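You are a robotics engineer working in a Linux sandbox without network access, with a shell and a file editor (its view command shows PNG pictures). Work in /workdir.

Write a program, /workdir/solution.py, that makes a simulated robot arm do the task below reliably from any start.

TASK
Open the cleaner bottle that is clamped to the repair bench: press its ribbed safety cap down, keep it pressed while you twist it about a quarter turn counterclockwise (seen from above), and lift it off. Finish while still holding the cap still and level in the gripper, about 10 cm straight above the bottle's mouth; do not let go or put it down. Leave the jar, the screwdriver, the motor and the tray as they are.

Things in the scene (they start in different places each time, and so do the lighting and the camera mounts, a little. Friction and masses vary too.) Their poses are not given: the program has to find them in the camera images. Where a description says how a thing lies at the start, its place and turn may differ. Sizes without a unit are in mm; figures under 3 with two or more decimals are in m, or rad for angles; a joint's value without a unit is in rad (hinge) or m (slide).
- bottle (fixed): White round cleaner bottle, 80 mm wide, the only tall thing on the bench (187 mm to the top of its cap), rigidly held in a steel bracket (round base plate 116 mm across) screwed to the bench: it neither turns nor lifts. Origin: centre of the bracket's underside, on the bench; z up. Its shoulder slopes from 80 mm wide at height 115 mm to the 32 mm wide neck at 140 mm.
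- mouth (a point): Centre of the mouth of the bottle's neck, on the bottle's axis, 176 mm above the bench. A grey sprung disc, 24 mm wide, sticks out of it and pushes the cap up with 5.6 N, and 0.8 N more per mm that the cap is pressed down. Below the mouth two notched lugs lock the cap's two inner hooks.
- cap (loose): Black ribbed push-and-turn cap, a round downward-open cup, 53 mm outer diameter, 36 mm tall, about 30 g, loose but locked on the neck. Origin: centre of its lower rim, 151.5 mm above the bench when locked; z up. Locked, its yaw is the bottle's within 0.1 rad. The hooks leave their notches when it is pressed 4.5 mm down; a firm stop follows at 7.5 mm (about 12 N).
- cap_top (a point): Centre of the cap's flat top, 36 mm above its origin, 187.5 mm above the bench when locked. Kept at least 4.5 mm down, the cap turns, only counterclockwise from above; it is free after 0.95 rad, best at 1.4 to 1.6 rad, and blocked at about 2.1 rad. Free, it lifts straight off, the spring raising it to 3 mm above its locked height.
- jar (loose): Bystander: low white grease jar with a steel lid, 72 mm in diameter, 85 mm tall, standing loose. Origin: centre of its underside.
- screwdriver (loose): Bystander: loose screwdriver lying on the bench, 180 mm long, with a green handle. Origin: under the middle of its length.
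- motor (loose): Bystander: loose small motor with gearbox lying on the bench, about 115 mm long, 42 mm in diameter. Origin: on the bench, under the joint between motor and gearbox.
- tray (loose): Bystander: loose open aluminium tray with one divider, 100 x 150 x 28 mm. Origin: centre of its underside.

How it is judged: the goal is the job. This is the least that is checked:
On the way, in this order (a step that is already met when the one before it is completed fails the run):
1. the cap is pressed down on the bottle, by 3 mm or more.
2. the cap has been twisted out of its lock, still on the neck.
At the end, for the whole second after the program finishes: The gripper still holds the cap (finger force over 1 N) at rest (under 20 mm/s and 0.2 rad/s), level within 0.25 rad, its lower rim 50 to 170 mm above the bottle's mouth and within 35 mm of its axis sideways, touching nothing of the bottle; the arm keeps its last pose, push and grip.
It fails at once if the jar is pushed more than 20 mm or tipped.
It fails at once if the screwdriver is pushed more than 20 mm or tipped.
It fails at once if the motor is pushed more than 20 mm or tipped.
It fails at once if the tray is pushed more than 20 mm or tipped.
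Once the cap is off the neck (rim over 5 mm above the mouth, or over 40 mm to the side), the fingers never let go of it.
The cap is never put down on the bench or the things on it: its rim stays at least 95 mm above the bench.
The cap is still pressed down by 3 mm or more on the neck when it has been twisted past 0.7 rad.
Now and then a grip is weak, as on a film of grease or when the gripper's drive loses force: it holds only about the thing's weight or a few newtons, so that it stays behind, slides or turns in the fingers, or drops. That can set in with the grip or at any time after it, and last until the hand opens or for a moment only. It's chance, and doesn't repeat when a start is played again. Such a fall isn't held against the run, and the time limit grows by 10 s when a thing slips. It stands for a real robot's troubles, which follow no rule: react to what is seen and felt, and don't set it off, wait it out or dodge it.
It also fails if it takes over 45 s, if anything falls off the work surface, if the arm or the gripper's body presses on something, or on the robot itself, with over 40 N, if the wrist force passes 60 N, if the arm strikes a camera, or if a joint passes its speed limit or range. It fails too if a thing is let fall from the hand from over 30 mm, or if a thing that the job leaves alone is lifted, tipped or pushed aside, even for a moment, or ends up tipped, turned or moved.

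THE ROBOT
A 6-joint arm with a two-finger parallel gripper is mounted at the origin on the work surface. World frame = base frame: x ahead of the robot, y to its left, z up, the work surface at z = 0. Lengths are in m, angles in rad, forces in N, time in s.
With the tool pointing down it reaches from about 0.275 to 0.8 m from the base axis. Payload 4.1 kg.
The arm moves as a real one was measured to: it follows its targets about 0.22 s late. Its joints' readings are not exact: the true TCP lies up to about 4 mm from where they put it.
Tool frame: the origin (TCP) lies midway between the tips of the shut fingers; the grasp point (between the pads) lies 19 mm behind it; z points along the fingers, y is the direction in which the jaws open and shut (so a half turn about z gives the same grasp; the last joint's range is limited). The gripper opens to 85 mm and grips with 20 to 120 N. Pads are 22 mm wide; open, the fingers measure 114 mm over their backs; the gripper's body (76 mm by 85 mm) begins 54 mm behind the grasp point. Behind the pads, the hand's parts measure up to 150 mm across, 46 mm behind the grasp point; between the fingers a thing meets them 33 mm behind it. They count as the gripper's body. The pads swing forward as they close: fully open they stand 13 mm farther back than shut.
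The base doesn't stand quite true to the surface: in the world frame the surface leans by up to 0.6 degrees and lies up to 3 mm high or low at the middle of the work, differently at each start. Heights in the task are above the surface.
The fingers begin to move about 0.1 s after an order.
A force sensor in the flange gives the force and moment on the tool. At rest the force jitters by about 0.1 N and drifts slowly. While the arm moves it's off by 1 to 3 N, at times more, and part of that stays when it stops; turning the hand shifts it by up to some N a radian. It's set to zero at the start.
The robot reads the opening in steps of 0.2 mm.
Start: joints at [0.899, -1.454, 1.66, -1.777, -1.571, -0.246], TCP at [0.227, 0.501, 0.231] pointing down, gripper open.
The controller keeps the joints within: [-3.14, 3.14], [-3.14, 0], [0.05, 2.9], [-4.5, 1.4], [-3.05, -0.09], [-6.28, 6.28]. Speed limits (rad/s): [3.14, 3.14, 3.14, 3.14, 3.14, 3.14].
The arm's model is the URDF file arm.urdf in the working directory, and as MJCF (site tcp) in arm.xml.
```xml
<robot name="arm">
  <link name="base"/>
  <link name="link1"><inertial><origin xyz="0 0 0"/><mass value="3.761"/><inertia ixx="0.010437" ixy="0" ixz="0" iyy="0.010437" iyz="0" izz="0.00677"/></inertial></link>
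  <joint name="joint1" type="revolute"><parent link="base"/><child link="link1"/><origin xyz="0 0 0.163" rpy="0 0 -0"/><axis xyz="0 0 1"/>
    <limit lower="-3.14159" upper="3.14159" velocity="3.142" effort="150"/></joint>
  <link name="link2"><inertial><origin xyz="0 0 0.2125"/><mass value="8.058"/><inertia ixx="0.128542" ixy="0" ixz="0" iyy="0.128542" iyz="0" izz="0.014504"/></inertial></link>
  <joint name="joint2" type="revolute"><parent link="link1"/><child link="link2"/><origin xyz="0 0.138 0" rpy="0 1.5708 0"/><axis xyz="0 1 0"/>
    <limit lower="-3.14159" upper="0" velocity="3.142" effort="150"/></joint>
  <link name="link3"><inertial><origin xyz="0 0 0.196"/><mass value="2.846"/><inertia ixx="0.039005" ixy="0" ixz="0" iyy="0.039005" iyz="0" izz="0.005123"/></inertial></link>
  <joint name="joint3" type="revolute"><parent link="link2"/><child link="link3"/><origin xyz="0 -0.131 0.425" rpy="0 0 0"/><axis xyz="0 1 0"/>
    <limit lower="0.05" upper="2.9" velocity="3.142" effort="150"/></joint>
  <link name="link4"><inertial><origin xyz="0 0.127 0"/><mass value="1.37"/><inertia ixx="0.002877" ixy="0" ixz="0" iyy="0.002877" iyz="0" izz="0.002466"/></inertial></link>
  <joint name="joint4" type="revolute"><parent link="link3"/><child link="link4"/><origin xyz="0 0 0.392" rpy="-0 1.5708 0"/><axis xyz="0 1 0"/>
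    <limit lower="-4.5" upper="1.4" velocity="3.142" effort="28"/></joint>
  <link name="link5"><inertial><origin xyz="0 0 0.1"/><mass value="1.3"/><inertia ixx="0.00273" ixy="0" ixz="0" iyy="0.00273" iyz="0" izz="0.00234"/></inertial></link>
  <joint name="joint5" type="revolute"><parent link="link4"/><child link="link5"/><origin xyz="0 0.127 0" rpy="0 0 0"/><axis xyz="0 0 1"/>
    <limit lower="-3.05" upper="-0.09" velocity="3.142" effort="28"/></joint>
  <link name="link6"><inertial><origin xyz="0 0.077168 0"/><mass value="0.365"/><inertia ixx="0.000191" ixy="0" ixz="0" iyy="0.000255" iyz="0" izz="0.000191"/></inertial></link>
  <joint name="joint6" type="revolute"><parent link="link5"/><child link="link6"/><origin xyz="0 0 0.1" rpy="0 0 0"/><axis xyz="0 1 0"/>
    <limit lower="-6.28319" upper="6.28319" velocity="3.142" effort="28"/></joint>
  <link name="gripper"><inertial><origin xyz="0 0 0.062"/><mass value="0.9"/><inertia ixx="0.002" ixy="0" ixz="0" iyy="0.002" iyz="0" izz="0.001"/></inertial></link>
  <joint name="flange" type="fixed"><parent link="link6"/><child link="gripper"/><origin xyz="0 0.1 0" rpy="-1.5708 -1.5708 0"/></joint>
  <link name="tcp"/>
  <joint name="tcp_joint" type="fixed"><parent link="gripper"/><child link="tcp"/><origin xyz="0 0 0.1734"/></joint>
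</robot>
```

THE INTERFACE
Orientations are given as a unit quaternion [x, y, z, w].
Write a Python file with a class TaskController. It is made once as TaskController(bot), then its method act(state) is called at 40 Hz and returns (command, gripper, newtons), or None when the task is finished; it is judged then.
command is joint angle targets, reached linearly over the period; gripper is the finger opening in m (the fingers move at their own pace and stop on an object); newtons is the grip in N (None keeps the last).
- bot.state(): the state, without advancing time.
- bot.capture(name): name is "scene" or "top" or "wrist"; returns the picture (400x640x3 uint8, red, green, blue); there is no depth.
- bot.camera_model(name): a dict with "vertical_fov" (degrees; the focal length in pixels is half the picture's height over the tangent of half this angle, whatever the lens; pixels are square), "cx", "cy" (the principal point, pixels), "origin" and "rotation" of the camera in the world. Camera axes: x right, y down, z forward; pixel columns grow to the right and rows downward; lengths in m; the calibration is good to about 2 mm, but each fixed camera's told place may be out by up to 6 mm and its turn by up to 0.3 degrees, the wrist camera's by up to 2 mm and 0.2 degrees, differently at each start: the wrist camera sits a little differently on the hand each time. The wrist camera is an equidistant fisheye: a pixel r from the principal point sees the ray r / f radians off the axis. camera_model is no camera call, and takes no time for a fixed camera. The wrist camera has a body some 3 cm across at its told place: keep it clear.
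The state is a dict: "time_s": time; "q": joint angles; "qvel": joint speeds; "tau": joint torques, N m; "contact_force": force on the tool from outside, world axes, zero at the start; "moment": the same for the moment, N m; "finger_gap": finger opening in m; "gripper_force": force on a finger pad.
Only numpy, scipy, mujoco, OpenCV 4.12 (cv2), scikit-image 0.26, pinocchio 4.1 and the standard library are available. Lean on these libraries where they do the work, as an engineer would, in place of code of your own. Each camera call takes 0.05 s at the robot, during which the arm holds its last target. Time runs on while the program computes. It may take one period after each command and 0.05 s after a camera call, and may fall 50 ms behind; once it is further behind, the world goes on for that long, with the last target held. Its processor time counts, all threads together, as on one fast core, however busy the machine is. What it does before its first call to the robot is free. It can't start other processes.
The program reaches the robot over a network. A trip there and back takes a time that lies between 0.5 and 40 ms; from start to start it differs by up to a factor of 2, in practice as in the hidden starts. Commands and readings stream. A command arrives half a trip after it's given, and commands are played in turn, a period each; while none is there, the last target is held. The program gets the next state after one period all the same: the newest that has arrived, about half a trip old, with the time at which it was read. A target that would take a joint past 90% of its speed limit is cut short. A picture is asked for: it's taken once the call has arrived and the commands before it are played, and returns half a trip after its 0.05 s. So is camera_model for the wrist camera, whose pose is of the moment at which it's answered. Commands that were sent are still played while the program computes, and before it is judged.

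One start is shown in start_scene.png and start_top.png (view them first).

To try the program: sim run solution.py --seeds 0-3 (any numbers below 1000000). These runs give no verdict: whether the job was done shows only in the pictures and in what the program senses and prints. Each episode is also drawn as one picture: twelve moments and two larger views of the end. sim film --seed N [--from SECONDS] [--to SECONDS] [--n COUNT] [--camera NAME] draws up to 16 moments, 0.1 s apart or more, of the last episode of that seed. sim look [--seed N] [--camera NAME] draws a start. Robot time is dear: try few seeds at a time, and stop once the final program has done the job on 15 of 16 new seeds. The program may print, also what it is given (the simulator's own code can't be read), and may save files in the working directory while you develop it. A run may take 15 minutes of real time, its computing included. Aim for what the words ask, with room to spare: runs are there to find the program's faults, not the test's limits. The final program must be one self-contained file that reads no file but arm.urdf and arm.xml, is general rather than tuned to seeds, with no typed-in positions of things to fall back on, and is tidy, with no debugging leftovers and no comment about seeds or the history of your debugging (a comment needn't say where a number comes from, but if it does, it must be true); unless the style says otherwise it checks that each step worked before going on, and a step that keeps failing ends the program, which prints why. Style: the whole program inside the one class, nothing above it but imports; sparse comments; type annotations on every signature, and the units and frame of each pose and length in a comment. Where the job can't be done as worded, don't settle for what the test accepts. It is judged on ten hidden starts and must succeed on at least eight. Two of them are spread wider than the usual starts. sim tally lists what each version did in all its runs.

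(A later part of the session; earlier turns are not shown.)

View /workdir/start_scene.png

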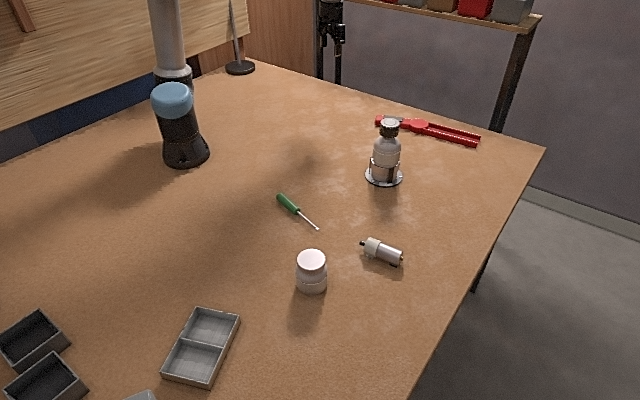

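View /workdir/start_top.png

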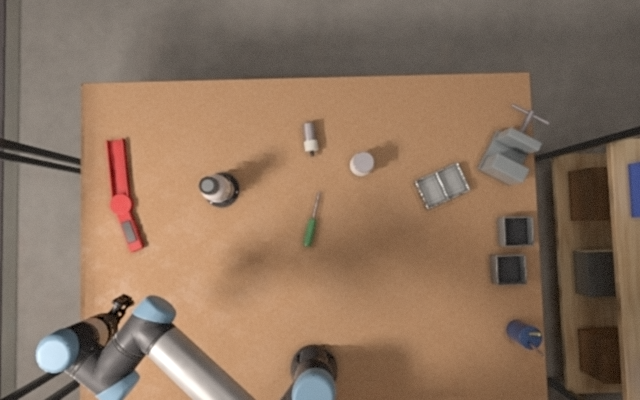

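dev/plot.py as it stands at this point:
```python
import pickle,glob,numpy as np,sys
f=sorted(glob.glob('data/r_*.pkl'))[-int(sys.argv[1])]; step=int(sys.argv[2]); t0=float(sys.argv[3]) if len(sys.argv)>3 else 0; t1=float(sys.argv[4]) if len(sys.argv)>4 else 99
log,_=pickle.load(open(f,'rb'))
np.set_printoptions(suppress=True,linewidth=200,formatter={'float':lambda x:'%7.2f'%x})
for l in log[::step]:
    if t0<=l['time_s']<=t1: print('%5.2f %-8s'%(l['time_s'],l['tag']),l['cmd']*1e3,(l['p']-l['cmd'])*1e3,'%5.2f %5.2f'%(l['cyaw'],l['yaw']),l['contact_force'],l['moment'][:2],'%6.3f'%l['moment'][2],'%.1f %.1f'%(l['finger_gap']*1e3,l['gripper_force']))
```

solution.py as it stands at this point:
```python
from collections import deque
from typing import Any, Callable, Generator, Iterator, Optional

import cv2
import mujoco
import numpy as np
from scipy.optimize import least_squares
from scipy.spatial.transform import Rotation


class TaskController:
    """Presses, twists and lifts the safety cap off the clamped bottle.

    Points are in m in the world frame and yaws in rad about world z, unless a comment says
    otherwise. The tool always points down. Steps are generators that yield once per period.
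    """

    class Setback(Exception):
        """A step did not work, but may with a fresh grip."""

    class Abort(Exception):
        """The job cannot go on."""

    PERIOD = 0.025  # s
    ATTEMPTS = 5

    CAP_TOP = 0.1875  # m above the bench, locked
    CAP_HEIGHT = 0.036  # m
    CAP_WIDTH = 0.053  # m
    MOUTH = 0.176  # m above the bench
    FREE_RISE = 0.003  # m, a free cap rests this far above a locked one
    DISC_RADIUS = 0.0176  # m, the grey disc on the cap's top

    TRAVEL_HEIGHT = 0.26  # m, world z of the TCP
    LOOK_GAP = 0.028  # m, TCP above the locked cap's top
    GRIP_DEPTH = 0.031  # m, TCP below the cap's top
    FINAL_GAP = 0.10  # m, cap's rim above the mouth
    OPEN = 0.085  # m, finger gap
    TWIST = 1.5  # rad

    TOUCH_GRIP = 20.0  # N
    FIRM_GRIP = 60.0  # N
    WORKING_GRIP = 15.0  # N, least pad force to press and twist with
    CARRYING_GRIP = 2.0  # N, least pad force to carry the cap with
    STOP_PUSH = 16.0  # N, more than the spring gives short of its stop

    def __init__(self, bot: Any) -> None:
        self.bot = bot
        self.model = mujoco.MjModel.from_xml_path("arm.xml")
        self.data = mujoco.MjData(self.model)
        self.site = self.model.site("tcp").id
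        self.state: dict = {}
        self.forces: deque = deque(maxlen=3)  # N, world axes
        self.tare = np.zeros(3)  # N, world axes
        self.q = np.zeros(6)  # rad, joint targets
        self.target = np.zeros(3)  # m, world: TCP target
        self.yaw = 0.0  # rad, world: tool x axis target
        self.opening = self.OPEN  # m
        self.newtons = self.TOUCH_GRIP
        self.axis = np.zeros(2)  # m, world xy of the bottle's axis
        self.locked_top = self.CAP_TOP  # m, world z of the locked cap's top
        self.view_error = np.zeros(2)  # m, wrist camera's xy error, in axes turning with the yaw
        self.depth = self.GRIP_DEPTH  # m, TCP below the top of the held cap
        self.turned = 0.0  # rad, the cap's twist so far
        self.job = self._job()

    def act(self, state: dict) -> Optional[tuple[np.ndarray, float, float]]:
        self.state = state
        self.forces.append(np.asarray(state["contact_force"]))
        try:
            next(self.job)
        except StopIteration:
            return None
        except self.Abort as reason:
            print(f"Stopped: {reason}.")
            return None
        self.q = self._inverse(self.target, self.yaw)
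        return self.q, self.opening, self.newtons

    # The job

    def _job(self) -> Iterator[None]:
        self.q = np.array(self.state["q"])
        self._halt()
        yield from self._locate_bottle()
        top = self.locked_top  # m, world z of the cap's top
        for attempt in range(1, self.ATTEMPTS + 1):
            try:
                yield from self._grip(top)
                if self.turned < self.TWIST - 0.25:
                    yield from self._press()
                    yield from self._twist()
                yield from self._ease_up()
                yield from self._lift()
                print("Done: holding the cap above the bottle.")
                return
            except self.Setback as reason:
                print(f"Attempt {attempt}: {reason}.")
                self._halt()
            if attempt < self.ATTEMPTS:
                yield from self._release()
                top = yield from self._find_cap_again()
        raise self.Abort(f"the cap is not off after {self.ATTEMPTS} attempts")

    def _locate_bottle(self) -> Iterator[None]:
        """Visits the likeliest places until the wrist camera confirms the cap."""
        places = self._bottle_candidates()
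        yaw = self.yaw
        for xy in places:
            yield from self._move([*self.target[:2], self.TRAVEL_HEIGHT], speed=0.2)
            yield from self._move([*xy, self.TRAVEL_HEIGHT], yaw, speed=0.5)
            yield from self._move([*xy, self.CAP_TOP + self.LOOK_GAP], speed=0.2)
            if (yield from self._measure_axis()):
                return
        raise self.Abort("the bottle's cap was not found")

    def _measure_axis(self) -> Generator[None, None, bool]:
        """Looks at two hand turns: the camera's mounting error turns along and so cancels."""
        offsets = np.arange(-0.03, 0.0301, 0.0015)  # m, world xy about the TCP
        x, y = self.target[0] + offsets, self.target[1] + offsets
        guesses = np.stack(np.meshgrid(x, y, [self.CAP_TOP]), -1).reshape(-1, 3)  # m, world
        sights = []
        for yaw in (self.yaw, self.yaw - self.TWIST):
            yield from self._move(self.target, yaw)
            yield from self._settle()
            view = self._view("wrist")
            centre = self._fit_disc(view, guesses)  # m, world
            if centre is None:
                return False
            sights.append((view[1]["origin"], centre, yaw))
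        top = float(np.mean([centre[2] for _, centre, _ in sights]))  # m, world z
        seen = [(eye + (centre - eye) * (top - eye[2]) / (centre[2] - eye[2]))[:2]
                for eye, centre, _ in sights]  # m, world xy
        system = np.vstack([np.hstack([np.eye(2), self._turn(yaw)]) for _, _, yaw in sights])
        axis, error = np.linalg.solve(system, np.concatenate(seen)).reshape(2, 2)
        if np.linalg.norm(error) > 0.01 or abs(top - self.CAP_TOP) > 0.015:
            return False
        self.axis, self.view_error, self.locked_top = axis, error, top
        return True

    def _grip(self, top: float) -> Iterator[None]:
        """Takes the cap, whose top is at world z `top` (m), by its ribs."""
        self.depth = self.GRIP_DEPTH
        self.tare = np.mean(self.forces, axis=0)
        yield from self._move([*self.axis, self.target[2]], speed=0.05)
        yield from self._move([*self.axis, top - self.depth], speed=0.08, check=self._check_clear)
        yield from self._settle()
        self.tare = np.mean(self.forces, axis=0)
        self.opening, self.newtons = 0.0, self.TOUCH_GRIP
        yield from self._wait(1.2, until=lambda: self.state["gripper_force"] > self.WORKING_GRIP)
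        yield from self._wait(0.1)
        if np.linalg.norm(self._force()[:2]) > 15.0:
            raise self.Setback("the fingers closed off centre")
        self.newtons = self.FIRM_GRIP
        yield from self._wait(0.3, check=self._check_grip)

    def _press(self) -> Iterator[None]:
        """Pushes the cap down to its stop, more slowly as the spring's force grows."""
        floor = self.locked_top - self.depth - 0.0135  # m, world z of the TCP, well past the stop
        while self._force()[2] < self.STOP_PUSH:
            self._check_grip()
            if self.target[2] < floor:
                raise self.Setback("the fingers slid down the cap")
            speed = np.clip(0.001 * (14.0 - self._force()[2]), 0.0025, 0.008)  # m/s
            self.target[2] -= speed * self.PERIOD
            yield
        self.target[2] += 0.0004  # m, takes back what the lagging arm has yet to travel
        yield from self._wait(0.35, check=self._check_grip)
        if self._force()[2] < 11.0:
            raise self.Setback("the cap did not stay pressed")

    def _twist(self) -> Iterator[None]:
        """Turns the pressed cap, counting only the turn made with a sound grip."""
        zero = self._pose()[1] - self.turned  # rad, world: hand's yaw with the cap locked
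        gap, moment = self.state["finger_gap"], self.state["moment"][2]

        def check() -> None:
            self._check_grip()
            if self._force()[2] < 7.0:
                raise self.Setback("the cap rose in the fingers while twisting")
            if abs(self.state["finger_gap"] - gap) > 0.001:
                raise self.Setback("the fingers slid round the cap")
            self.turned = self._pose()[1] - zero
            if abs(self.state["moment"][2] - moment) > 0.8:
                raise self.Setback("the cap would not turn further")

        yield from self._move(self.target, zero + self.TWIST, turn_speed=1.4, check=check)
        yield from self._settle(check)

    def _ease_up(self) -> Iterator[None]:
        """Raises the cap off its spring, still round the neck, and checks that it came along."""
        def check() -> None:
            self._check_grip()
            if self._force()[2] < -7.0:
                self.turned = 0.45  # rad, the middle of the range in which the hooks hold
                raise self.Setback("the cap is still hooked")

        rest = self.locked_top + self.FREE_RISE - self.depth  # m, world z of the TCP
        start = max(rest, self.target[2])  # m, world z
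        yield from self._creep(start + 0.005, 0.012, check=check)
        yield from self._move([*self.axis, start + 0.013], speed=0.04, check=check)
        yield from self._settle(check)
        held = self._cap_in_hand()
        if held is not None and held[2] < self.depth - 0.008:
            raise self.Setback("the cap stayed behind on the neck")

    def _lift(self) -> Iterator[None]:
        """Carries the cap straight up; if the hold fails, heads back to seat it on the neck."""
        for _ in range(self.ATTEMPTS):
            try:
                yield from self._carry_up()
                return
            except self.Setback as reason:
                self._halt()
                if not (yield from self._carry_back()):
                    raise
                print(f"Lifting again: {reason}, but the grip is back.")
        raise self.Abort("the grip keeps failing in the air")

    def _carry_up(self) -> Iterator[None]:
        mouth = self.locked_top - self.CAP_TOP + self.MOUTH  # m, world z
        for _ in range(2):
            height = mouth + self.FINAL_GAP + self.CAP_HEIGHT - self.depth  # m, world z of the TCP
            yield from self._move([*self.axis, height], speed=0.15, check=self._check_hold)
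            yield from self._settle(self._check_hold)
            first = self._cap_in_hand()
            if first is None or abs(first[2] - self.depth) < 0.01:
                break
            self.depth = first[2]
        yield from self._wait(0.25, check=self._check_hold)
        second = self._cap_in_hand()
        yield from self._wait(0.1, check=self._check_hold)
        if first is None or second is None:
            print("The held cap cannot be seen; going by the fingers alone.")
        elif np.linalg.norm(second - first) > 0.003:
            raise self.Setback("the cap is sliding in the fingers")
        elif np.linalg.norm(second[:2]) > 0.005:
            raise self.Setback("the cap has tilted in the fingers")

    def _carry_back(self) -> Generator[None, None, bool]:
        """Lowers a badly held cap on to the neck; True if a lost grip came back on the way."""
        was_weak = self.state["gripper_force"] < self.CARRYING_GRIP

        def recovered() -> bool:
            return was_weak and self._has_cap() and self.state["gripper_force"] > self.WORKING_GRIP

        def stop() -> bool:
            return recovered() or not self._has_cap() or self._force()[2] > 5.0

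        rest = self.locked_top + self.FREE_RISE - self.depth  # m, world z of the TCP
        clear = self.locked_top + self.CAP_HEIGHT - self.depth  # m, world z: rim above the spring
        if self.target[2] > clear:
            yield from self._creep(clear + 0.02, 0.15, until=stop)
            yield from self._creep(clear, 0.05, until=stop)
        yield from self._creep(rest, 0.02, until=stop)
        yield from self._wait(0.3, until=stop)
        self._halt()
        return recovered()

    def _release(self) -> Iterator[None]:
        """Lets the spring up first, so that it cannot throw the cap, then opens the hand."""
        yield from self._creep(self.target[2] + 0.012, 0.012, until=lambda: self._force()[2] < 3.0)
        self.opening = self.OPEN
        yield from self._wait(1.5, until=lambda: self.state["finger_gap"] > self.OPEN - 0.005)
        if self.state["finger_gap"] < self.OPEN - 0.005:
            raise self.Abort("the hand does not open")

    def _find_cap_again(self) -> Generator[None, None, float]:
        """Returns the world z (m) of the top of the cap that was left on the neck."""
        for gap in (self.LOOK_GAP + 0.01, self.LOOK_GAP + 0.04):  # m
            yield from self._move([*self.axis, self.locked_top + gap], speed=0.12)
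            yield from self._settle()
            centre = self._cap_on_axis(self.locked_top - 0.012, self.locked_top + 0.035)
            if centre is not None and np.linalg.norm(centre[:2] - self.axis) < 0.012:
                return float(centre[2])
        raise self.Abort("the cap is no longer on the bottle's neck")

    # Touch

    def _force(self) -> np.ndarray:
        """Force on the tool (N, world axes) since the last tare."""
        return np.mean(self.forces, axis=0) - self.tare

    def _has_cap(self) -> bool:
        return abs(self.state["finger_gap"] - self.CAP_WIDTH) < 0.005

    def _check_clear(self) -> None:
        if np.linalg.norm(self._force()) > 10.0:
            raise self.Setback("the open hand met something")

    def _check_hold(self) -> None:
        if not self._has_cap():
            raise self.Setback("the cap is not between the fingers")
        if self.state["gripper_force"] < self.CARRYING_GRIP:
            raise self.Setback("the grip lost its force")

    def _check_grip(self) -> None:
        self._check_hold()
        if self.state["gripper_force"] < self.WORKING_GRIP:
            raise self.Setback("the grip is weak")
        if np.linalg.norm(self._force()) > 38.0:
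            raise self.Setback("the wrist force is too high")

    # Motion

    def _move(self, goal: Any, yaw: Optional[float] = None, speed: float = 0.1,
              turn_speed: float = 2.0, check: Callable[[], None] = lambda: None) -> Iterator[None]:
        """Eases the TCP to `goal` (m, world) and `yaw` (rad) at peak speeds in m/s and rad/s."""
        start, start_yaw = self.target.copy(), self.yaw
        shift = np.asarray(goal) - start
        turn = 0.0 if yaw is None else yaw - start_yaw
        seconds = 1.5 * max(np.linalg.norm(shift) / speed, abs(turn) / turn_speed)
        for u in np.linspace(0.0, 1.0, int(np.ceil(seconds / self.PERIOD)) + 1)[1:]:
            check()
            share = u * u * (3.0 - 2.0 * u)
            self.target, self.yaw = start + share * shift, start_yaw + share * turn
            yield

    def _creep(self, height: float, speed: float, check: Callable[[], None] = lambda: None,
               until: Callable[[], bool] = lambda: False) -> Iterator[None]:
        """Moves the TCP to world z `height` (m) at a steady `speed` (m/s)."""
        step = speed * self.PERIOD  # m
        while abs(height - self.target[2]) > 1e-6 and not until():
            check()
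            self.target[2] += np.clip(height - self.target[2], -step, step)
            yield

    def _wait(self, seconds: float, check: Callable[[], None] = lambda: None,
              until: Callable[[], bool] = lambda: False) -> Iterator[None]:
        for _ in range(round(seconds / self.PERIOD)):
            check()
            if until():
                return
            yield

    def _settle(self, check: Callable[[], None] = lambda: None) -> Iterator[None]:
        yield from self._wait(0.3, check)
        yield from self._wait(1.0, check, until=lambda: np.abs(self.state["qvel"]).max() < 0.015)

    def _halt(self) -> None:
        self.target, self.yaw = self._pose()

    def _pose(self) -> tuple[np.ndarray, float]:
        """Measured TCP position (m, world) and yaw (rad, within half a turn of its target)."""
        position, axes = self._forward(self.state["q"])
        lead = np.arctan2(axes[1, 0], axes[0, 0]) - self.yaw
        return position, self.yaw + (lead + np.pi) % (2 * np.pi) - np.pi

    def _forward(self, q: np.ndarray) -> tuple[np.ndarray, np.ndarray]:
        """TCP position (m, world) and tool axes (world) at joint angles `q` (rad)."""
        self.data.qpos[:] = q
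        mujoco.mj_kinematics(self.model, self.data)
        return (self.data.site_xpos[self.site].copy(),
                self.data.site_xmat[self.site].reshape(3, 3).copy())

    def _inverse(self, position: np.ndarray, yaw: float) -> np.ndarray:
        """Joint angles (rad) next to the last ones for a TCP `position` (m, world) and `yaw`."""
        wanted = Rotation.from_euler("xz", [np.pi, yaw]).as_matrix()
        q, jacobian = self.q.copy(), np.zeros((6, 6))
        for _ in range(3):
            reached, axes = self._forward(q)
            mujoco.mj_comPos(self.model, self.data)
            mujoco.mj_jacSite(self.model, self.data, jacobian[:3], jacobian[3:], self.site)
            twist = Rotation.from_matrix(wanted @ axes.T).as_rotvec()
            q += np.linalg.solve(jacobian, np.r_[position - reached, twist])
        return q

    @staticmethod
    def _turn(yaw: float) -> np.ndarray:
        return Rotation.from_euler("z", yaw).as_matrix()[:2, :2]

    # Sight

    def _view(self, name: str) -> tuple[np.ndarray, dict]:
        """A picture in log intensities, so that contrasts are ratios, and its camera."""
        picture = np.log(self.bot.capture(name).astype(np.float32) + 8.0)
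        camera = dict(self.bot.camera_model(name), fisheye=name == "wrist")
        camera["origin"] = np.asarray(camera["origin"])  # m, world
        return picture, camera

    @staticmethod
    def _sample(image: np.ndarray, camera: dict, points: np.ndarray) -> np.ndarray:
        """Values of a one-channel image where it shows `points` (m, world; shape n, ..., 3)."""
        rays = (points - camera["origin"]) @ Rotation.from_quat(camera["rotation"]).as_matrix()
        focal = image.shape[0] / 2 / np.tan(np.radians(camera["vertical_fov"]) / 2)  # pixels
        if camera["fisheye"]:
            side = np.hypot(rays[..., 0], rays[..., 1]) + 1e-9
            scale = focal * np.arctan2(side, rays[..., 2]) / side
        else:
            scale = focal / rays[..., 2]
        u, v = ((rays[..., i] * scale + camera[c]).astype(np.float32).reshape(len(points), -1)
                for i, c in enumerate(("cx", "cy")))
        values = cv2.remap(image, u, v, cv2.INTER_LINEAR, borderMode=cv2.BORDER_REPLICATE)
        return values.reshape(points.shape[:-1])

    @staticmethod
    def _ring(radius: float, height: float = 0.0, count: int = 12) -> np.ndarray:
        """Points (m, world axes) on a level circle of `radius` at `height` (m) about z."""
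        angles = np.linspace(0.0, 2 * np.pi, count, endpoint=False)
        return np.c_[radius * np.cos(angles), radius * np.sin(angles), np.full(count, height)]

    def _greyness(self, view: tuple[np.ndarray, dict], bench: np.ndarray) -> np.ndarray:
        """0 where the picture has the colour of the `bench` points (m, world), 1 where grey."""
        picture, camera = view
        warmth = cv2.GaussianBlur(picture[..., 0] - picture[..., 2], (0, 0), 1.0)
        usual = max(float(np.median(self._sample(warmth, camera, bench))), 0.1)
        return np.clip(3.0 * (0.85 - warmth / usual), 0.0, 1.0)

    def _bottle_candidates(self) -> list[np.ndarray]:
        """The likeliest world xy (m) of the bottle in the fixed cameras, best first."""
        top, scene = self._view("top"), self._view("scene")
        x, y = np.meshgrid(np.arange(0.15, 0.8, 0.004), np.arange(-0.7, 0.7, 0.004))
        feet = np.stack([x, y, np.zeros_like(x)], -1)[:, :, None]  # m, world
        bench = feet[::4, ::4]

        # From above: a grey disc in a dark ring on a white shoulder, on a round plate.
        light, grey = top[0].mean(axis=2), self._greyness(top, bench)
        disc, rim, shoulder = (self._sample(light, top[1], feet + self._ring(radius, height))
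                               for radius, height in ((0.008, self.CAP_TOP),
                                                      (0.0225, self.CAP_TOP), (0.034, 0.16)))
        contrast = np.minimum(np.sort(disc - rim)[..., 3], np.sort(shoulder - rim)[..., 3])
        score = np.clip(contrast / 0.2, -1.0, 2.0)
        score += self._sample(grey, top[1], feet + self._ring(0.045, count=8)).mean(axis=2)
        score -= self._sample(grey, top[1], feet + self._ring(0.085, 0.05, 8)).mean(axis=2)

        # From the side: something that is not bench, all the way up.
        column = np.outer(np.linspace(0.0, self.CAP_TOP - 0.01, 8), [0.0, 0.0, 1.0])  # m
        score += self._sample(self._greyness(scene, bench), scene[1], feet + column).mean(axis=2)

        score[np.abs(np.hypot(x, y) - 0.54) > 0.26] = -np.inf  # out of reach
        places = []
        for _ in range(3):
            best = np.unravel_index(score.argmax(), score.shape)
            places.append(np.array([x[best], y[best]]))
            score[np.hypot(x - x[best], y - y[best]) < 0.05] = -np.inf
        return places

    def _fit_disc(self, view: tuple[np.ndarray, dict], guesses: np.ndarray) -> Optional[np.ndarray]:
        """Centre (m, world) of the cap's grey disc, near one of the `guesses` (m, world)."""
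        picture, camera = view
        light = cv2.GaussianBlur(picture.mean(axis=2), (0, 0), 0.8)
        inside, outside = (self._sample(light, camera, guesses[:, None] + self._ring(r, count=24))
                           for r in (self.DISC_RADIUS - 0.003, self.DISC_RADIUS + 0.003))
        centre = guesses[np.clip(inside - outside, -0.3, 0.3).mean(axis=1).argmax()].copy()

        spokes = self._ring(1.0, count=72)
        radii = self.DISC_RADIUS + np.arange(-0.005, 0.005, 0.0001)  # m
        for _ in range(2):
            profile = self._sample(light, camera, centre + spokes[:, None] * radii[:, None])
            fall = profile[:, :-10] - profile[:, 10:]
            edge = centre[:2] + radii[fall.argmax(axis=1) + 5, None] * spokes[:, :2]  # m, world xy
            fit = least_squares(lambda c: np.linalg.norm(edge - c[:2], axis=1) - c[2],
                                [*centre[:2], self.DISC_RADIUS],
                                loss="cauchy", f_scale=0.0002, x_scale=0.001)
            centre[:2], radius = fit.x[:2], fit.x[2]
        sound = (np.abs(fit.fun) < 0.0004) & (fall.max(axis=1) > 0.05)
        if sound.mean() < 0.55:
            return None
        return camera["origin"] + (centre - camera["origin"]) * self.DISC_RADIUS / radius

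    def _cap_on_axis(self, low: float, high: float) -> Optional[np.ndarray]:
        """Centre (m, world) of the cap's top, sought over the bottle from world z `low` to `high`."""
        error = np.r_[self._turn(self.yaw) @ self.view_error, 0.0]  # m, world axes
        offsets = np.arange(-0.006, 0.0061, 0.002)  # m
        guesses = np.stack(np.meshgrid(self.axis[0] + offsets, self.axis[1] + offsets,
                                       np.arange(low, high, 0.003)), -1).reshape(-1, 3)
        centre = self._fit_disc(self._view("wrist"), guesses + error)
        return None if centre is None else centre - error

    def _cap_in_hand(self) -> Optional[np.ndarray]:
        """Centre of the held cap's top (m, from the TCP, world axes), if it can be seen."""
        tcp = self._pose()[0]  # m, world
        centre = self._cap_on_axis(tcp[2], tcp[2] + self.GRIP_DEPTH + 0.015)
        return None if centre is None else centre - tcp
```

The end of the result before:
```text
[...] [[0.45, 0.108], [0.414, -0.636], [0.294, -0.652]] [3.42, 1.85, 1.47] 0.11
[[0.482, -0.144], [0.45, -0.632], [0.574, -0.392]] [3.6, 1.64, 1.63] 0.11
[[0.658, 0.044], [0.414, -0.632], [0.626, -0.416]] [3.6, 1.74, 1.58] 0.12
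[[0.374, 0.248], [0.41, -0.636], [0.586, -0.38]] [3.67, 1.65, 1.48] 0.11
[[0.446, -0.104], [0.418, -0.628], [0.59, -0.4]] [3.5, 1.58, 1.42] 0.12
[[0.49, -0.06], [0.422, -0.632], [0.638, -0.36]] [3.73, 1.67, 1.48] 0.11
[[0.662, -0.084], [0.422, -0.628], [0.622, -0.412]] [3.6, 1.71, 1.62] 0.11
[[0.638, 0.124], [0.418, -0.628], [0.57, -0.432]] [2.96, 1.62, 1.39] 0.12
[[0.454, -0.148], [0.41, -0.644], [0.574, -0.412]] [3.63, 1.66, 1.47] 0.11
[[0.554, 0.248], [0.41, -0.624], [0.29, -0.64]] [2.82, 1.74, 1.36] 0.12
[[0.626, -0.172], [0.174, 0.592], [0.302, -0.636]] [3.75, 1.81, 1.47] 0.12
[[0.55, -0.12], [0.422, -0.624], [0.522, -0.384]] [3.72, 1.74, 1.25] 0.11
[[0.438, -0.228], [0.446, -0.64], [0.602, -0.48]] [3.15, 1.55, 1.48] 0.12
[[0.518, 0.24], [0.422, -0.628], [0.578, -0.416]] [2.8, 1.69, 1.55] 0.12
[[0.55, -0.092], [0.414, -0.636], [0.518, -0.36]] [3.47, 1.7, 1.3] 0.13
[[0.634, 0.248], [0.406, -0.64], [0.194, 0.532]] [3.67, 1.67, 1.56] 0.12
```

```bash
cd /workdir; python3 - <<'E'
s=open('solution.py').read()
s=s.replace('''        places = []
        for _ in range(3):
''','''        places, plausible = [], score.max() - 0.8
        while len(places) < 3 and score.max() > plausible:
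''')
old=s[s.index('        """Eases the TCP'):s.index('    def _creep')]
new='''        """Eases the TCP round the base to `goal` (m, world) and `yaw` (rad, world).

        The peak speeds are `speed` (m/s) and `turn_speed` (rad/s).
        """
        start, end = (np.array([np.hypot(x, y), np.arctan2(y, x), z])
                      for x, y, z in (self.target, goal))  # m, rad, m about world z
        start_yaw, turn = self.yaw, 0.0 if yaw is None else yaw - self.yaw
        length = np.linalg.norm((end - start) * [1.0, max(start[0], end[0]), 1.0])  # m
        seconds = 1.5 * max(length / speed, abs(turn) / turn_speed)
        for u in np.linspace(0.0, 1.0, int(np.ceil(seconds / self.PERIOD)) + 1)[1:]:
            check()
            share = u * u * (3.0 - 2.0 * u)
            radius, bearing, z = start + share * (end - start)
            self.target = np.array([radius * np.cos(bearing), radius * np.sin(bearing), z])
            self.yaw = start_yaw + share * turn
            yield

'''
s=s.replace(old,new).replace("yaw, speed=0.5)","yaw, speed=0.6)")
open('solution.py','w').write(s)
E
cat solution.py dev/wrap.py > dev/t.py; sim run dev/t.py --seeds 0-3
```

```text
seed 0: ran (16.41 s, 0.19 s of it while the program computed)
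  peaks (forces smoothed over 0.04 s; joint_speed as a share of its limit): {'wrist_N': 19.95, 'joint_speed': 0.6}
  printed:
    Done: holding the cap above the bottle.
    axis [537.7  46.4] top 187.6 err [-3.3 -2.7] turned 1.50 twist Fz 13.9..18.6 gap 52.0 f 62.5 inhand [[0.0, 0.2, 32.9], [0.0, 0.1, 32.8], [0.0, 0.1, 32.6]]
seed 1: ran (17.57 s, 0.2 s of it while the program computed)
  peaks (forces smoothed over 0.04 s; joint_speed as a share of its limit): {'wrist_N': 22.21, 'joint_speed': 0.6}
  printed:
    Done: holding the cap above the bottle.
    axis [ 627.5 -157.9] top 184.2 err [-2.8 -0.6] turned 1.50 twist Fz 15.2..20.9 gap 52.2 f 62.5 inhand [[-0.2, -0.5, 33.0], [-0.1, -0.4, 33.1], [-0.1, -0.5, 32.8]]
seed 2: ran (16.07 s, 0.2 s of it while the program computed)
  peaks (forces smoothed over 0.04 s; joint_speed as a share of its limit): {'wrist_N': 20.26, 'joint_speed': 0.6}
  printed:
    Done: holding the cap above the bottle.
    axis [546.9 221.2] top 185.8 err [-3.3 -2.4] turned 1.50 twist Fz 16.2..19.4 gap 50.9 f 62.3 inhand [[-0.3, -0.5, 32.0], [-0.3, -0.4, 32.0], [-0.3, -0.4, 31.8]]
seed 3: ran (17.19 s, 0.2 s of it while the program computed)
  peaks (forces smoothed over 0.04 s; joint_speed as a share of its limit): {'wrist_N': 19.66, 'joint_speed': 0.6}
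  printed:
    Done: holding the cap above the bottle.
    axis [ 525.7 -192. ] top 181.7 err [-2.1 -2.1] turned 1.50 twist Fz 14.7..18.2 gap 51.3 f 62.3 inhand [[0.0, 0.2, 33.1], [0.0, 0.2, 33.1], [0.0, 0.2, 32.9]]
seed 0 drawn, picture: /workdir/pics/film_33_0.png
seed 1 drawn, picture: /workdir/pics/film_33_1.png
seed 2 drawn, picture: /workdir/pics/film_33_2.png
seed 3 drawn, picture: /workdir/pics/film_33_3.png
4 run
```

View /workdir/pics/film_33_2.png

```bash
cd /workdir; python3 dev/plot.py 1 5 5.5 14.5
```

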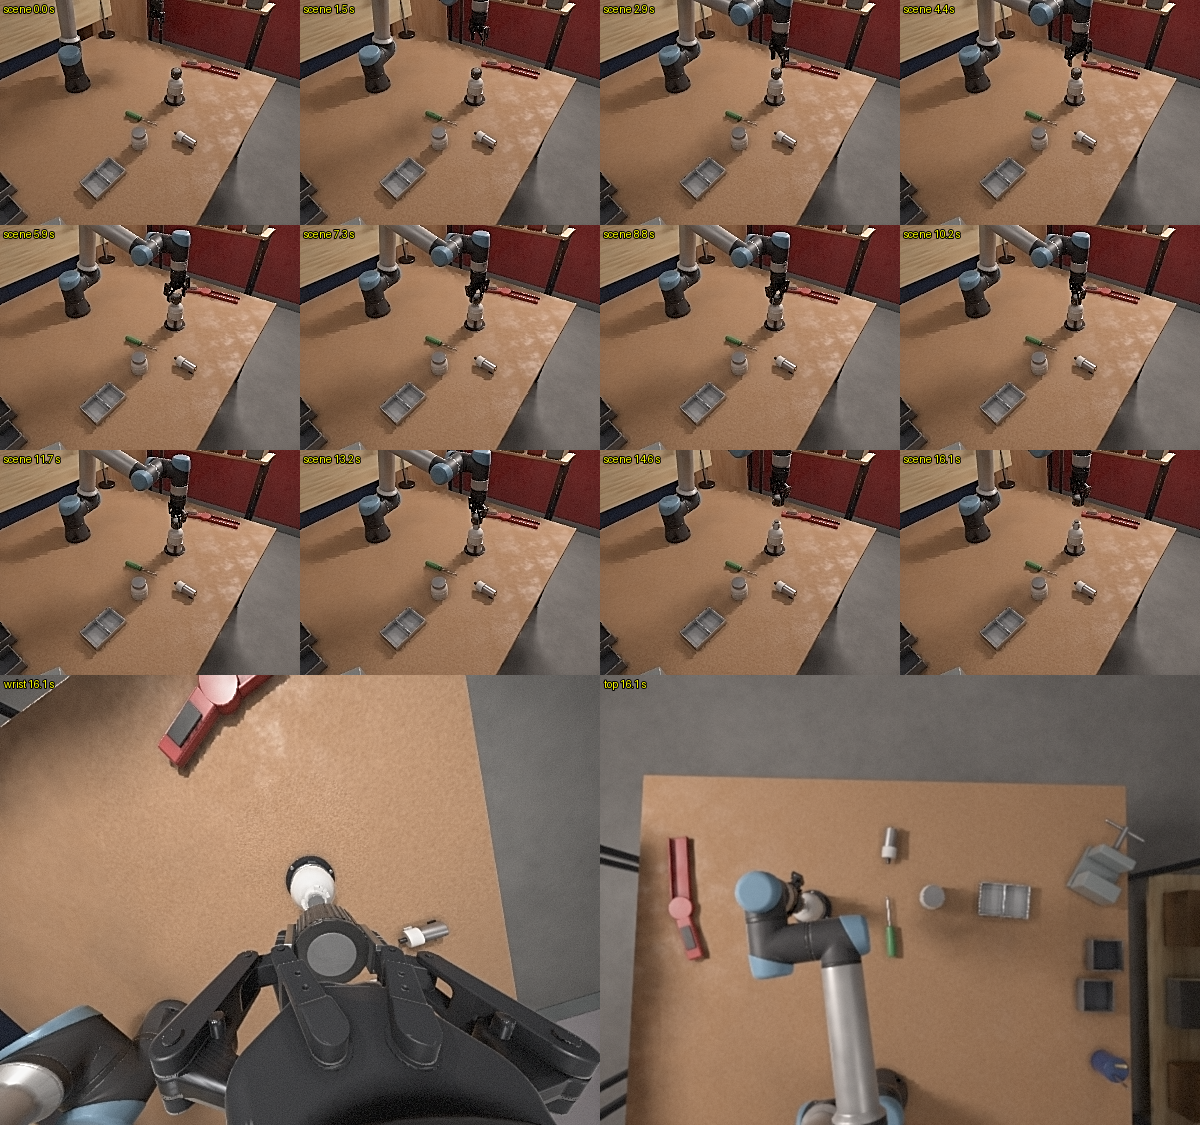

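```text
 5.57 grip     [ 621.53 -151.64  215.50] [  -3.43    3.54    0.00] -0.36 -0.35 [  -5.15    1.26    0.95] [  -0.01    0.03] -0.039 85.0 0.0
 5.69 grip     [ 625.55 -155.84  215.50] [  -6.15    6.44    0.05] -0.36 -0.35 [  -5.77    1.02    0.28] [   0.01    0.06] -0.039 85.0 0.0
 5.82 grip     [ 627.53 -157.94  215.50] [  -5.28    5.58    0.05] -0.36 -0.35 [  -5.73    0.96   -0.26] [  -0.01    0.03] -0.050 85.0 0.0
 5.94 grip     [ 627.53 -157.94  213.54] [  -2.39    2.51    1.96] -0.36 -0.36 [  -5.77    1.11    0.06] [  -0.03    0.03] -0.041 85.0 0.0
 6.07 grip     [ 627.53 -157.94  208.24] [  -0.85    0.89    6.62] -0.36 -0.36 [  -5.38    0.90    0.38] [  -0.02    0.03] -0.046 85.0 0.0
 6.19 grip     [ 627.53 -157.94  200.52] [  -0.25    0.28   11.65] -0.36 -0.36 [  -5.61    1.15    0.32] [  -0.01    0.03] -0.051 85.0 0.0
 6.32 grip     [ 627.53 -157.94  191.27] [  -0.05    0.08   15.63] -0.36 -0.36 [  -5.70    0.89    0.27] [  -0.02    0.03] -0.036 85.0 0.0
 6.44 grip     [ 627.53 -157.94  181.39] [   0.05   -0.01   18.11] -0.36 -0.36 [  -4.97    1.05    0.56] [  -0.02    0.02] -0.033 85.0 0.0
 6.57 grip     [ 627.53 -157.94  171.78] [   0.08   -0.03   18.87] -0.36 -0.36 [  -5.27    1.17    0.41] [  -0.02    0.03] -0.041 85.0 0.0
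 6.69 grip     [ 627.53 -157.94  163.34] [   0.09   -0.04   17.85] -0.36 -0.36 [  -5.71    0.41    1.04] [  -0.03    0.03] -0.036 85.0 0.0
 6.82 grip     [ 627.53 -157.94  156.97] [   0.07   -0.03   15.05] -0.36 -0.36 [  -5.22    1.08   -0.35] [  -0.01    0.02] -0.042 85.0 0.0
 6.94 grip     [ 627.53 -157.94  153.56] [   0.04   -0.02   10.48] -0.36 -0.36 [  -5.14    1.12    0.50] [  -0.03    0.03] -0.024 85.0 0.0
 7.07 grip     [ 627.53 -157.94  153.24] [   0.02   -0.01    4.93] -0.36 -0.36 [  -5.08    0.29    0.19] [  -0.03    0.02] -0.044 85.0 0.0
 7.19 grip     [ 627.53 -157.94  153.24] [  -0.02    0.01    1.77] -0.36 -0.36 [  -5.72    0.74    0.25] [  -0.01    0.04] -0.043 85.0 0.0
 7.32 grip     [ 627.53 -157.94  153.24] [  -0.01    0.01    0.60] -0.36 -0.36 [  -5.52    0.49    0.66] [  -0.02    0.03] -0.046 85.0 0.0
 7.44 grip     [ 627.53 -157.94  153.24] [  -0.00    0.00    0.21] -0.36 -0.36 [  -5.69    0.51    0.53] [  -0.01    0.03] -0.047 83.7 0.0
 7.57 grip     [ 627.53 -157.94  153.24] [   0.00    0.00    0.07] -0.36 -0.36 [  -5.78    0.66    0.54] [  -0.02    0.03] -0.046 67.1 0.0
 7.69 grip     [ 627.53 -157.94  153.24] [   0.10    0.01    0.22] -0.36 -0.35 [  -6.58    1.14    5.11] [   0.19    0.30] -0.047 53.2 22.1
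 7.82 grip     [ 627.53 -157.94  153.24] [   0.15    0.00    0.38] -0.36 -0.35 [  -6.65    1.58    5.98] [   0.25    0.31] -0.047 52.2 61.5
 7.94 grip     [ 627.53 -157.94  153.24] [   0.16   -0.01    0.49] -0.36 -0.35 [  -6.44    1.51    5.46] [   0.24    0.30] -0.039 52.2 61.5
 8.07 press    [ 627.53 -157.94  153.04] [   0.17   -0.00    0.68] -0.36 -0.35 [  -6.40    1.65    5.41] [   0.24    0.30] -0.031 52.2 61.5
 8.19 press    [ 627.53 -157.94  152.04] [   0.17   -0.01    1.65] -0.36 -0.35 [  -6.69    1.80    5.54] [   0.24    0.33] -0.048 52.2 61.5
 8.32 press    [ 627.53 -157.94  151.04] [   0.17   -0.02    2.20] -0.36 -0.35 [  -7.03    1.48    5.88] [   0.26    0.39] -0.048 52.2 61.5
 8.44 press    [ 627.53 -157.94  150.04] [   0.19   -0.03    2.45] -0.36 -0.35 [  -7.10    1.76    6.42] [   0.28    0.41] -0.036 52.2 61.5
 8.57 press    [ 627.53 -157.94  149.08] [   0.19   -0.03    2.54] -0.36 -0.35 [  -7.30    1.63    7.14] [   0.27    0.45] -0.046 52.2 61.6
 8.69 press    [ 627.53 -157.94  148.21] [   0.21   -0.04    2.50] -0.36 -0.35 [  -7.55    1.71    7.91] [   0.30    0.54] -0.054 52.2 61.6
 8.82 press    [ 627.53 -157.94  147.42] [   0.24   -0.06    2.43] -0.36 -0.35 [  -7.52    1.63    8.80] [   0.29    0.54] -0.038 52.2 61.7
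 8.94 press    [ 627.53 -157.94  146.74] [   0.24   -0.07    2.31] -0.36 -0.35 [  -8.09    1.84    9.34] [   0.34    0.65] -0.041 52.2 61.7
 9.07 press    [ 627.53 -157.94  146.11] [   0.27   -0.08    2.23] -0.36 -0.35 [  -7.93    2.03    9.77] [   0.34    0.67] -0.029 52.2 61.8
 9.19 press    [ 627.53 -157.94  145.55] [   0.27   -0.08    2.14] -0.36 -0.35 [  -8.01    1.86   10.55] [   0.35    0.73] -0.040 52.2 61.8
 9.32 press    [ 627.53 -157.94  145.06] [   0.29   -0.09    2.03] -0.36 -0.35 [  -8.20    2.22   10.76] [   0.36    0.74] -0.034 52.2 61.9
 9.44 press    [ 627.53 -157.94  144.63] [   0.29   -0.10    1.95] -0.36 -0.35 [  -8.57    2.09   11.24] [   0.39    0.81] -0.033 52.2 61.9
 9.57 press    [ 627.53 -157.94  144.25] [   0.31   -0.11    1.88] -0.36 -0.35 [  -8.53    2.14   13.50] [   0.44    0.89] -0.033 52.2 62.2
 9.69 press    [ 627.53 -157.94  143.94] [   0.45   -0.16    2.12] -0.36 -0.35 [  -9.14    2.64   16.77] [   0.54    1.08] -0.025 52.2 62.4
 9.82 press    [ 627.53 -157.94  144.34] [   0.53   -0.20    1.68] -0.36 -0.35 [ -10.25    2.88   19.11] [   0.64    1.30] -0.030 52.2 62.6
 9.94 press    [ 627.53 -157.94  144.34] [   0.53   -0.19    1.68] -0.36 -0.35 [ -10.07    2.83   18.55] [   0.60    1.21] -0.020 52.2 62.6
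10.07 twist    [ 627.53 -157.94  144.34] [   0.52   -0.19    1.69] -0.35 -0.35 [  -9.90    2.82   18.18] [   0.60    1.17] -0.029 52.2 62.6
10.19 twist    [ 627.53 -157.94  144.34] [   0.53   -0.20    1.69] -0.32 -0.35 [  -9.15    2.72   17.90] [   0.54    1.03] -0.040 52.2 62.6
10.32 twist    [ 627.53 -157.94  144.34] [   0.68   -0.24    1.70] -0.24 -0.34 [  -5.97    1.52   16.42] [   0.35    0.30] -0.079 52.2 62.5
10.44 twist    [ 627.53 -157.94  144.34] [   0.80   -0.25    1.70] -0.13 -0.30 [  -4.41    1.34   16.39] [   0.29   -0.06] -0.076 52.2 62.5
10.57 twist    [ 627.53 -157.94  144.34] [   0.83   -0.25    1.71]  0.01 -0.22 [  -4.10    1.24   15.27] [   0.31   -0.12] -0.082 52.2 62.4
10.69 twist    [ 627.53 -157.94  144.34] [   0.84   -0.24    1.72]  0.17 -0.11 [  -3.79    0.56   15.84] [   0.35   -0.11] -0.069 52.2 62.4
10.82 twist    [ 627.53 -157.94  144.34] [   0.85   -0.22    1.74]  0.34  0.03 [  -3.58    1.60   16.10] [   0.39   -0.09] -0.066 52.2 62.4
10.94 twist    [ 627.53 -157.94  144.34] [   0.85   -0.15    1.74]  0.52  0.18 [  -2.86    2.42   17.36] [   0.71    0.02] -0.062 52.2 62.5
11.07 twist    [ 627.53 -157.94  144.34] [   0.85   -0.11    1.76]  0.68  0.35 [  -2.73    1.20   17.12] [   0.54   -0.00] -0.065 52.2 62.4
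11.19 twist    [ 627.53 -157.94  144.34] [   0.79    0.06    1.76]  0.84  0.52 [  -3.73    3.86   18.79] [   1.21    0.55] -0.064 52.2 62.6
11.32 twist    [ 627.53 -157.94  144.34] [   0.77    0.08    1.80]  0.97  0.68 [  -2.43    4.21   18.48] [   1.00    0.45] -0.051 52.2 62.6
11.44 twist    [ 627.53 -157.94  144.34] [   0.82    0.28    1.81]  1.07  0.83 [  -2.21    5.01   18.58] [   1.65    0.50] -0.068 52.2 62.7
11.57 twist    [ 627.53 -157.94  144.34] [   0.80    0.32    1.82]  1.13  0.95 [  -2.03    5.39   18.68] [   1.54    0.63] -0.065 52.2 62.7
11.69 twist    [ 627.53 -157.94  144.34] [   0.75    0.33    1.83]  1.15  1.05 [  -3.21    6.51   19.48] [   1.80    0.97] -0.086 52.2 62.8
11.82 twist    [ 627.53 -157.94  144.34] [   0.68    0.43    1.82]  1.15  1.11 [  -3.75    7.37   20.39] [   1.96    1.23] -0.084 52.2 62.9
11.94 twist    [ 627.53 -157.94  144.34] [   0.66    0.47    1.82]  1.15  1.13 [  -3.81    7.42   20.62] [   2.01    1.33] -0.099 52.2 62.9
12.07 twist    [ 627.53 -157.94  144.34] [   0.64    0.48    1.82]  1.15  1.14 [  -3.85    7.23   20.62] [   2.01    1.35] -0.089 52.2 62.9
12.19 ease_up  [ 627.53 -157.94  144.64] [   0.64    0.48    1.52]  1.15  1.14 [  -3.96    7.71   20.73] [   2.03    1.35] -0.089 52.2 62.9
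12.32 ease_up  [ 627.53 -157.94  146.14] [   0.63    0.48    0.06]  1.15  1.15 [  -3.20    7.23   18.89] [   1.93    1.13] -0.081 52.2 62.8
12.44 ease_up  [ 627.53 -157.94  147.64] [   0.53    0.50   -1.25]  1.15  1.15 [   0.02    5.39   10.60] [   1.44    0.22] -0.044 52.2 62.0
12.57 ease_up  [ 627.53 -157.94  149.14] [   0.37    0.37   -1.95]  1.15  1.15 [  -0.90    4.55    9.53] [   1.11    0.44] -0.019 52.2 61.9
12.69 ease_up  [ 627.53 -157.94  150.64] [   0.31    0.32   -2.16]  1.15  1.15 [  -1.16    4.48    8.56] [   1.03    0.41] -0.006 52.2 61.8
12.82 ease_up  [ 627.53 -157.94  152.14] [   0.27    0.30   -2.29]  1.15  1.15 [  -0.91    3.83    6.99] [   0.90    0.42] -0.006 52.2 61.8
12.94 ease_up  [ 627.53 -157.94  153.64] [   0.23    0.28   -2.41]  1.15  1.15 [  -0.70    3.45    5.88] [   0.80    0.38] -0.008 52.2 61.7
13.07 ease_up  [ 627.53 -157.94  155.14] [   0.19    0.25   -2.49]  1.15  1.15 [  -0.65    2.81    4.98] [   0.70    0.34] -0.007 52.2 61.7
13.19 ease_up  [ 627.53 -157.94  156.64] [   0.15    0.22   -2.59]  1.15  1.15 [  -0.89    2.47    3.76] [   0.60    0.29] -0.007 52.2 61.7
13.32 ease_up  [ 627.53 -157.94  158.14] [   0.11    0.19   -2.68]  1.15  1.15 [  -0.31    2.54    2.96] [   0.51    0.23] -0.003 52.2 61.8
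13.44 ease_up  [ 627.53 -157.94  159.64] [   0.07    0.16   -2.78]  1.15  1.15 [  -0.47    1.66    1.82] [   0.39    0.21]  0.003 52.2 62.0
13.57 ease_up  [ 627.53 -157.94  161.14] [  -0.06    0.07   -3.05]  1.15  1.15 [  -0.14    0.57   -0.76] [   0.11    0.13] -0.001 52.2 62.5
13.69 ease_up  [ 627.53 -157.94  163.04] [  -0.06    0.07   -3.50]  1.15  1.15 [  -0.20    0.70   -1.03] [   0.10    0.15] -0.001 52.2 62.5
13.82 ease_up  [ 627.53 -157.94  167.43] [  -0.07    0.07   -6.36]  1.15  1.15 [   0.19    0.45   -1.53] [   0.06    0.10] -0.005 52.2 62.5
13.94 ease_up  [ 627.53 -157.94  169.24] [  -0.06    0.06   -5.37]  1.15  1.15 [  -0.35    0.61   -1.36] [   0.07    0.12]  0.008 52.2 62.5
14.07 ease_up  [ 627.53 -157.94  169.24] [  -0.03    0.05   -2.36]  1.15  1.15 [  -0.55    0.49   -0.61] [   0.11    0.16]  0.005 52.2 62.5
14.19 ease_up  [ 627.53 -157.94  169.24] [  -0.04    0.06   -0.89]  1.15  1.15 [  -0.11    0.56   -0.54] [   0.09    0.13] -0.007 52.2 62.5
14.38 lift     [ 627.53 -157.94  171.76] [  -0.03    0.04   -2.75]  1.15  1.15 [  -0.32    0.35   -0.89] [   0.04    0.08] -0.003 52.2 62.5
```

```bash
cd /workdir; cat > dev/inject.py <<'E'

W=TaskController
class TaskController(W):
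    on=False; done=False; t0=None
    def act(s,state):
        state=dict(state); names=getattr(s,'names',[]); t=state['time_s']
        trig={'air':'_carry_up' in names and s.target[2]>.25,'blink':'_carry_up' in names and s.target[2]>.25,
              'drop':'_carry_up' in names and s._pose()[0][2]>.27 if s.state else False,
              'droplow':'_carry_up' in names and s._pose()[0][2]>.215 if s.state else False,
              'mid':'_twist' in names and s.turned>.5,'late':'_twist' in names and s.turned>1.05,'hook':'_twist' in names and s.turned>.45}[MODE]
        if trig and not s.done: s.on=s.done=True; s.t0=t
        if s.on and s.opening>.08: s.on=False
        if s.on and MODE in('air','blink'):
            state['gripper_force']=.7
            if MODE=='blink' and t>s.t0+.4: s.on=False
        return super().act(state)
    def _twist(s):
        if MODE=='hook' and not s.done:
            s.TWIST=.55; yield from super()._twist(); s.TWIST=1.5; s.turned=1.5
        else: yield from super()._twist()
    def fault(s,out):
        if s.on and MODE in('drop','droplow','mid','late'): return out[0],.055,out[2]
        return out
E
for m in "air 4" "drop 5" "mid 7" "late 8" "hook 9" "blink 10"; do set -- $m; (cat solution.py dev/wrap.py; echo "MODE='$1'"; cat dev/inject.py) > dev/inj.py; echo "== $1"; sim run dev/inj.py --seeds $2; done
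```

```text
== air
seed 4: ran (24.64 s, 0.16 s of it while the program computed)
  peaks (forces smoothed over 0.04 s; joint_speed as a share of its limit): {'wrist_N': 19.33, 'joint_speed': 0.6}
  printed:
    Attempt 1: the grip lost its force.
    Done: holding the cap above the bottle.
    axis [548.3 163.2] top 185.0 err [-1.9 -2.1] turned 1.50 twist Fz 15.7..18.3 gap 51.3 f 62.3 inhand [[-0.2, -0.2, 33.1], [-0.1, 0.1, 32.8], [-0.1, 0.2, 32.9], [-0.0, 0.1, 32.6]]
seed 4 drawn, picture: /workdir/pics/film_34_4.png
1 run
== drop
seed 5: ran (27.04 s, 0.17 s of it while the program computed)
  peaks (forces smoothed over 0.04 s; joint_speed as a share of its limit): {'wrist_N': 18.59, 'joint_speed': 0.6}
  printed:
    Attempt 1: the grip lost its force.
    Done: holding the cap above the bottle.
    axis [ 521.3 -287.6] top 180.0 err [-0.7 -2.6] turned 1.50 twist Fz 14.9..17.8 gap 50.9 f 62.3 inhand [[-0.1, -0.0, 33.3], [-0.3, -0.4, 32.6], [-0.3, -0.4, 32.6], [-0.2, -0.3, 32.5]]
seed 5 drawn, picture: /workdir/pics/film_35_5.png
1 run
== mid
seed 7: ran (22.81 s, 0.16 s of it while the program computed)
  peaks (forces smoothed over 0.04 s; joint_speed as a share of its limit): {'wrist_N': 21.53, 'joint_speed': 0.6}
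  printed:
    Attempt 1: the grip is weak.
    Done: holding the cap above the bottle.
    axis [ 513.3 -123.8] top 184.8 err [-2.4 -1.6] turned 1.50 twist Fz 15.7..20.9 gap 52.0 f 62.5 inhand [[0.1, 0.9, 34.5], [0.1, 0.9, 34.6], [0.2, 0.9, 34.3]]
seed 7 drawn, picture: /workdir/pics/film_36_7.png
1 run
== late
seed 8: ran (22.98 s, 0.21 s of it while the program computed)
  peaks (forces smoothed over 0.04 s; joint_speed as a share of its limit): {'wrist_N': 22.0, 'joint_speed': 0.6}
  printed:
    Attempt 1: the grip lost its force.
    Done: holding the cap above the bottle.
    axis [449.  111.9] top 185.3 err [-2.5 -1.4] turned 1.50 twist Fz 16.3..21.3 gap 51.8 f 62.4 inhand [[-0.8, -0.9, 33.4], [-0.8, -0.9, 33.3], [-0.8, -0.9, 33.1]]
seed 8 drawn, picture: /workdir/pics/film_37_8.png
1 run
== hook
seed 9: ran (23.92 s, 0.16 s of it while the program computed)
  peaks (forces smoothed over 0.04 s; joint_speed as a share of its limit): {'wrist_N': 23.88, 'joint_speed': 0.6}
  printed:
    Attempt 1: the cap is still hooked.
    Done: holding the cap above the bottle.
    axis [ 479.9 -148.8] top 185.4 err [-1.9 -2.9] turned 1.50 twist Fz 15.7..20.2 gap 51.8 f 62.4 inhand [[-0.1, 0.2, 34.6], [-0.1, 0.3, 34.7], [-0.1, 0.3, 34.4]]
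seed 9 drawn, picture: /workdir/pics/film_38_9.png
1 run
== blink
seed 10: ran (17.75 s, 0.17 s of it while the program computed)
  peaks (forces smoothed over 0.04 s; joint_speed as a share of its limit): {'wrist_N': 18.49, 'joint_speed': 0.6}
  printed:
    Lifting again: the grip lost its force, but the grip is back.
    Done: holding the cap above the bottle.
    axis [659.7  46.6] top 184.4 err [-3.2 -0.7] turned 1.50 twist Fz 15.0..17.9 gap 52.2 f 62.5 inhand [[-0.1, 0.1, 33.2], [-0.1, 0.2, 33.3], [-0.1, 0.1, 33.0]]
seed 10 drawn, picture: /workdir/pics/film_39_10.png
1 run
```

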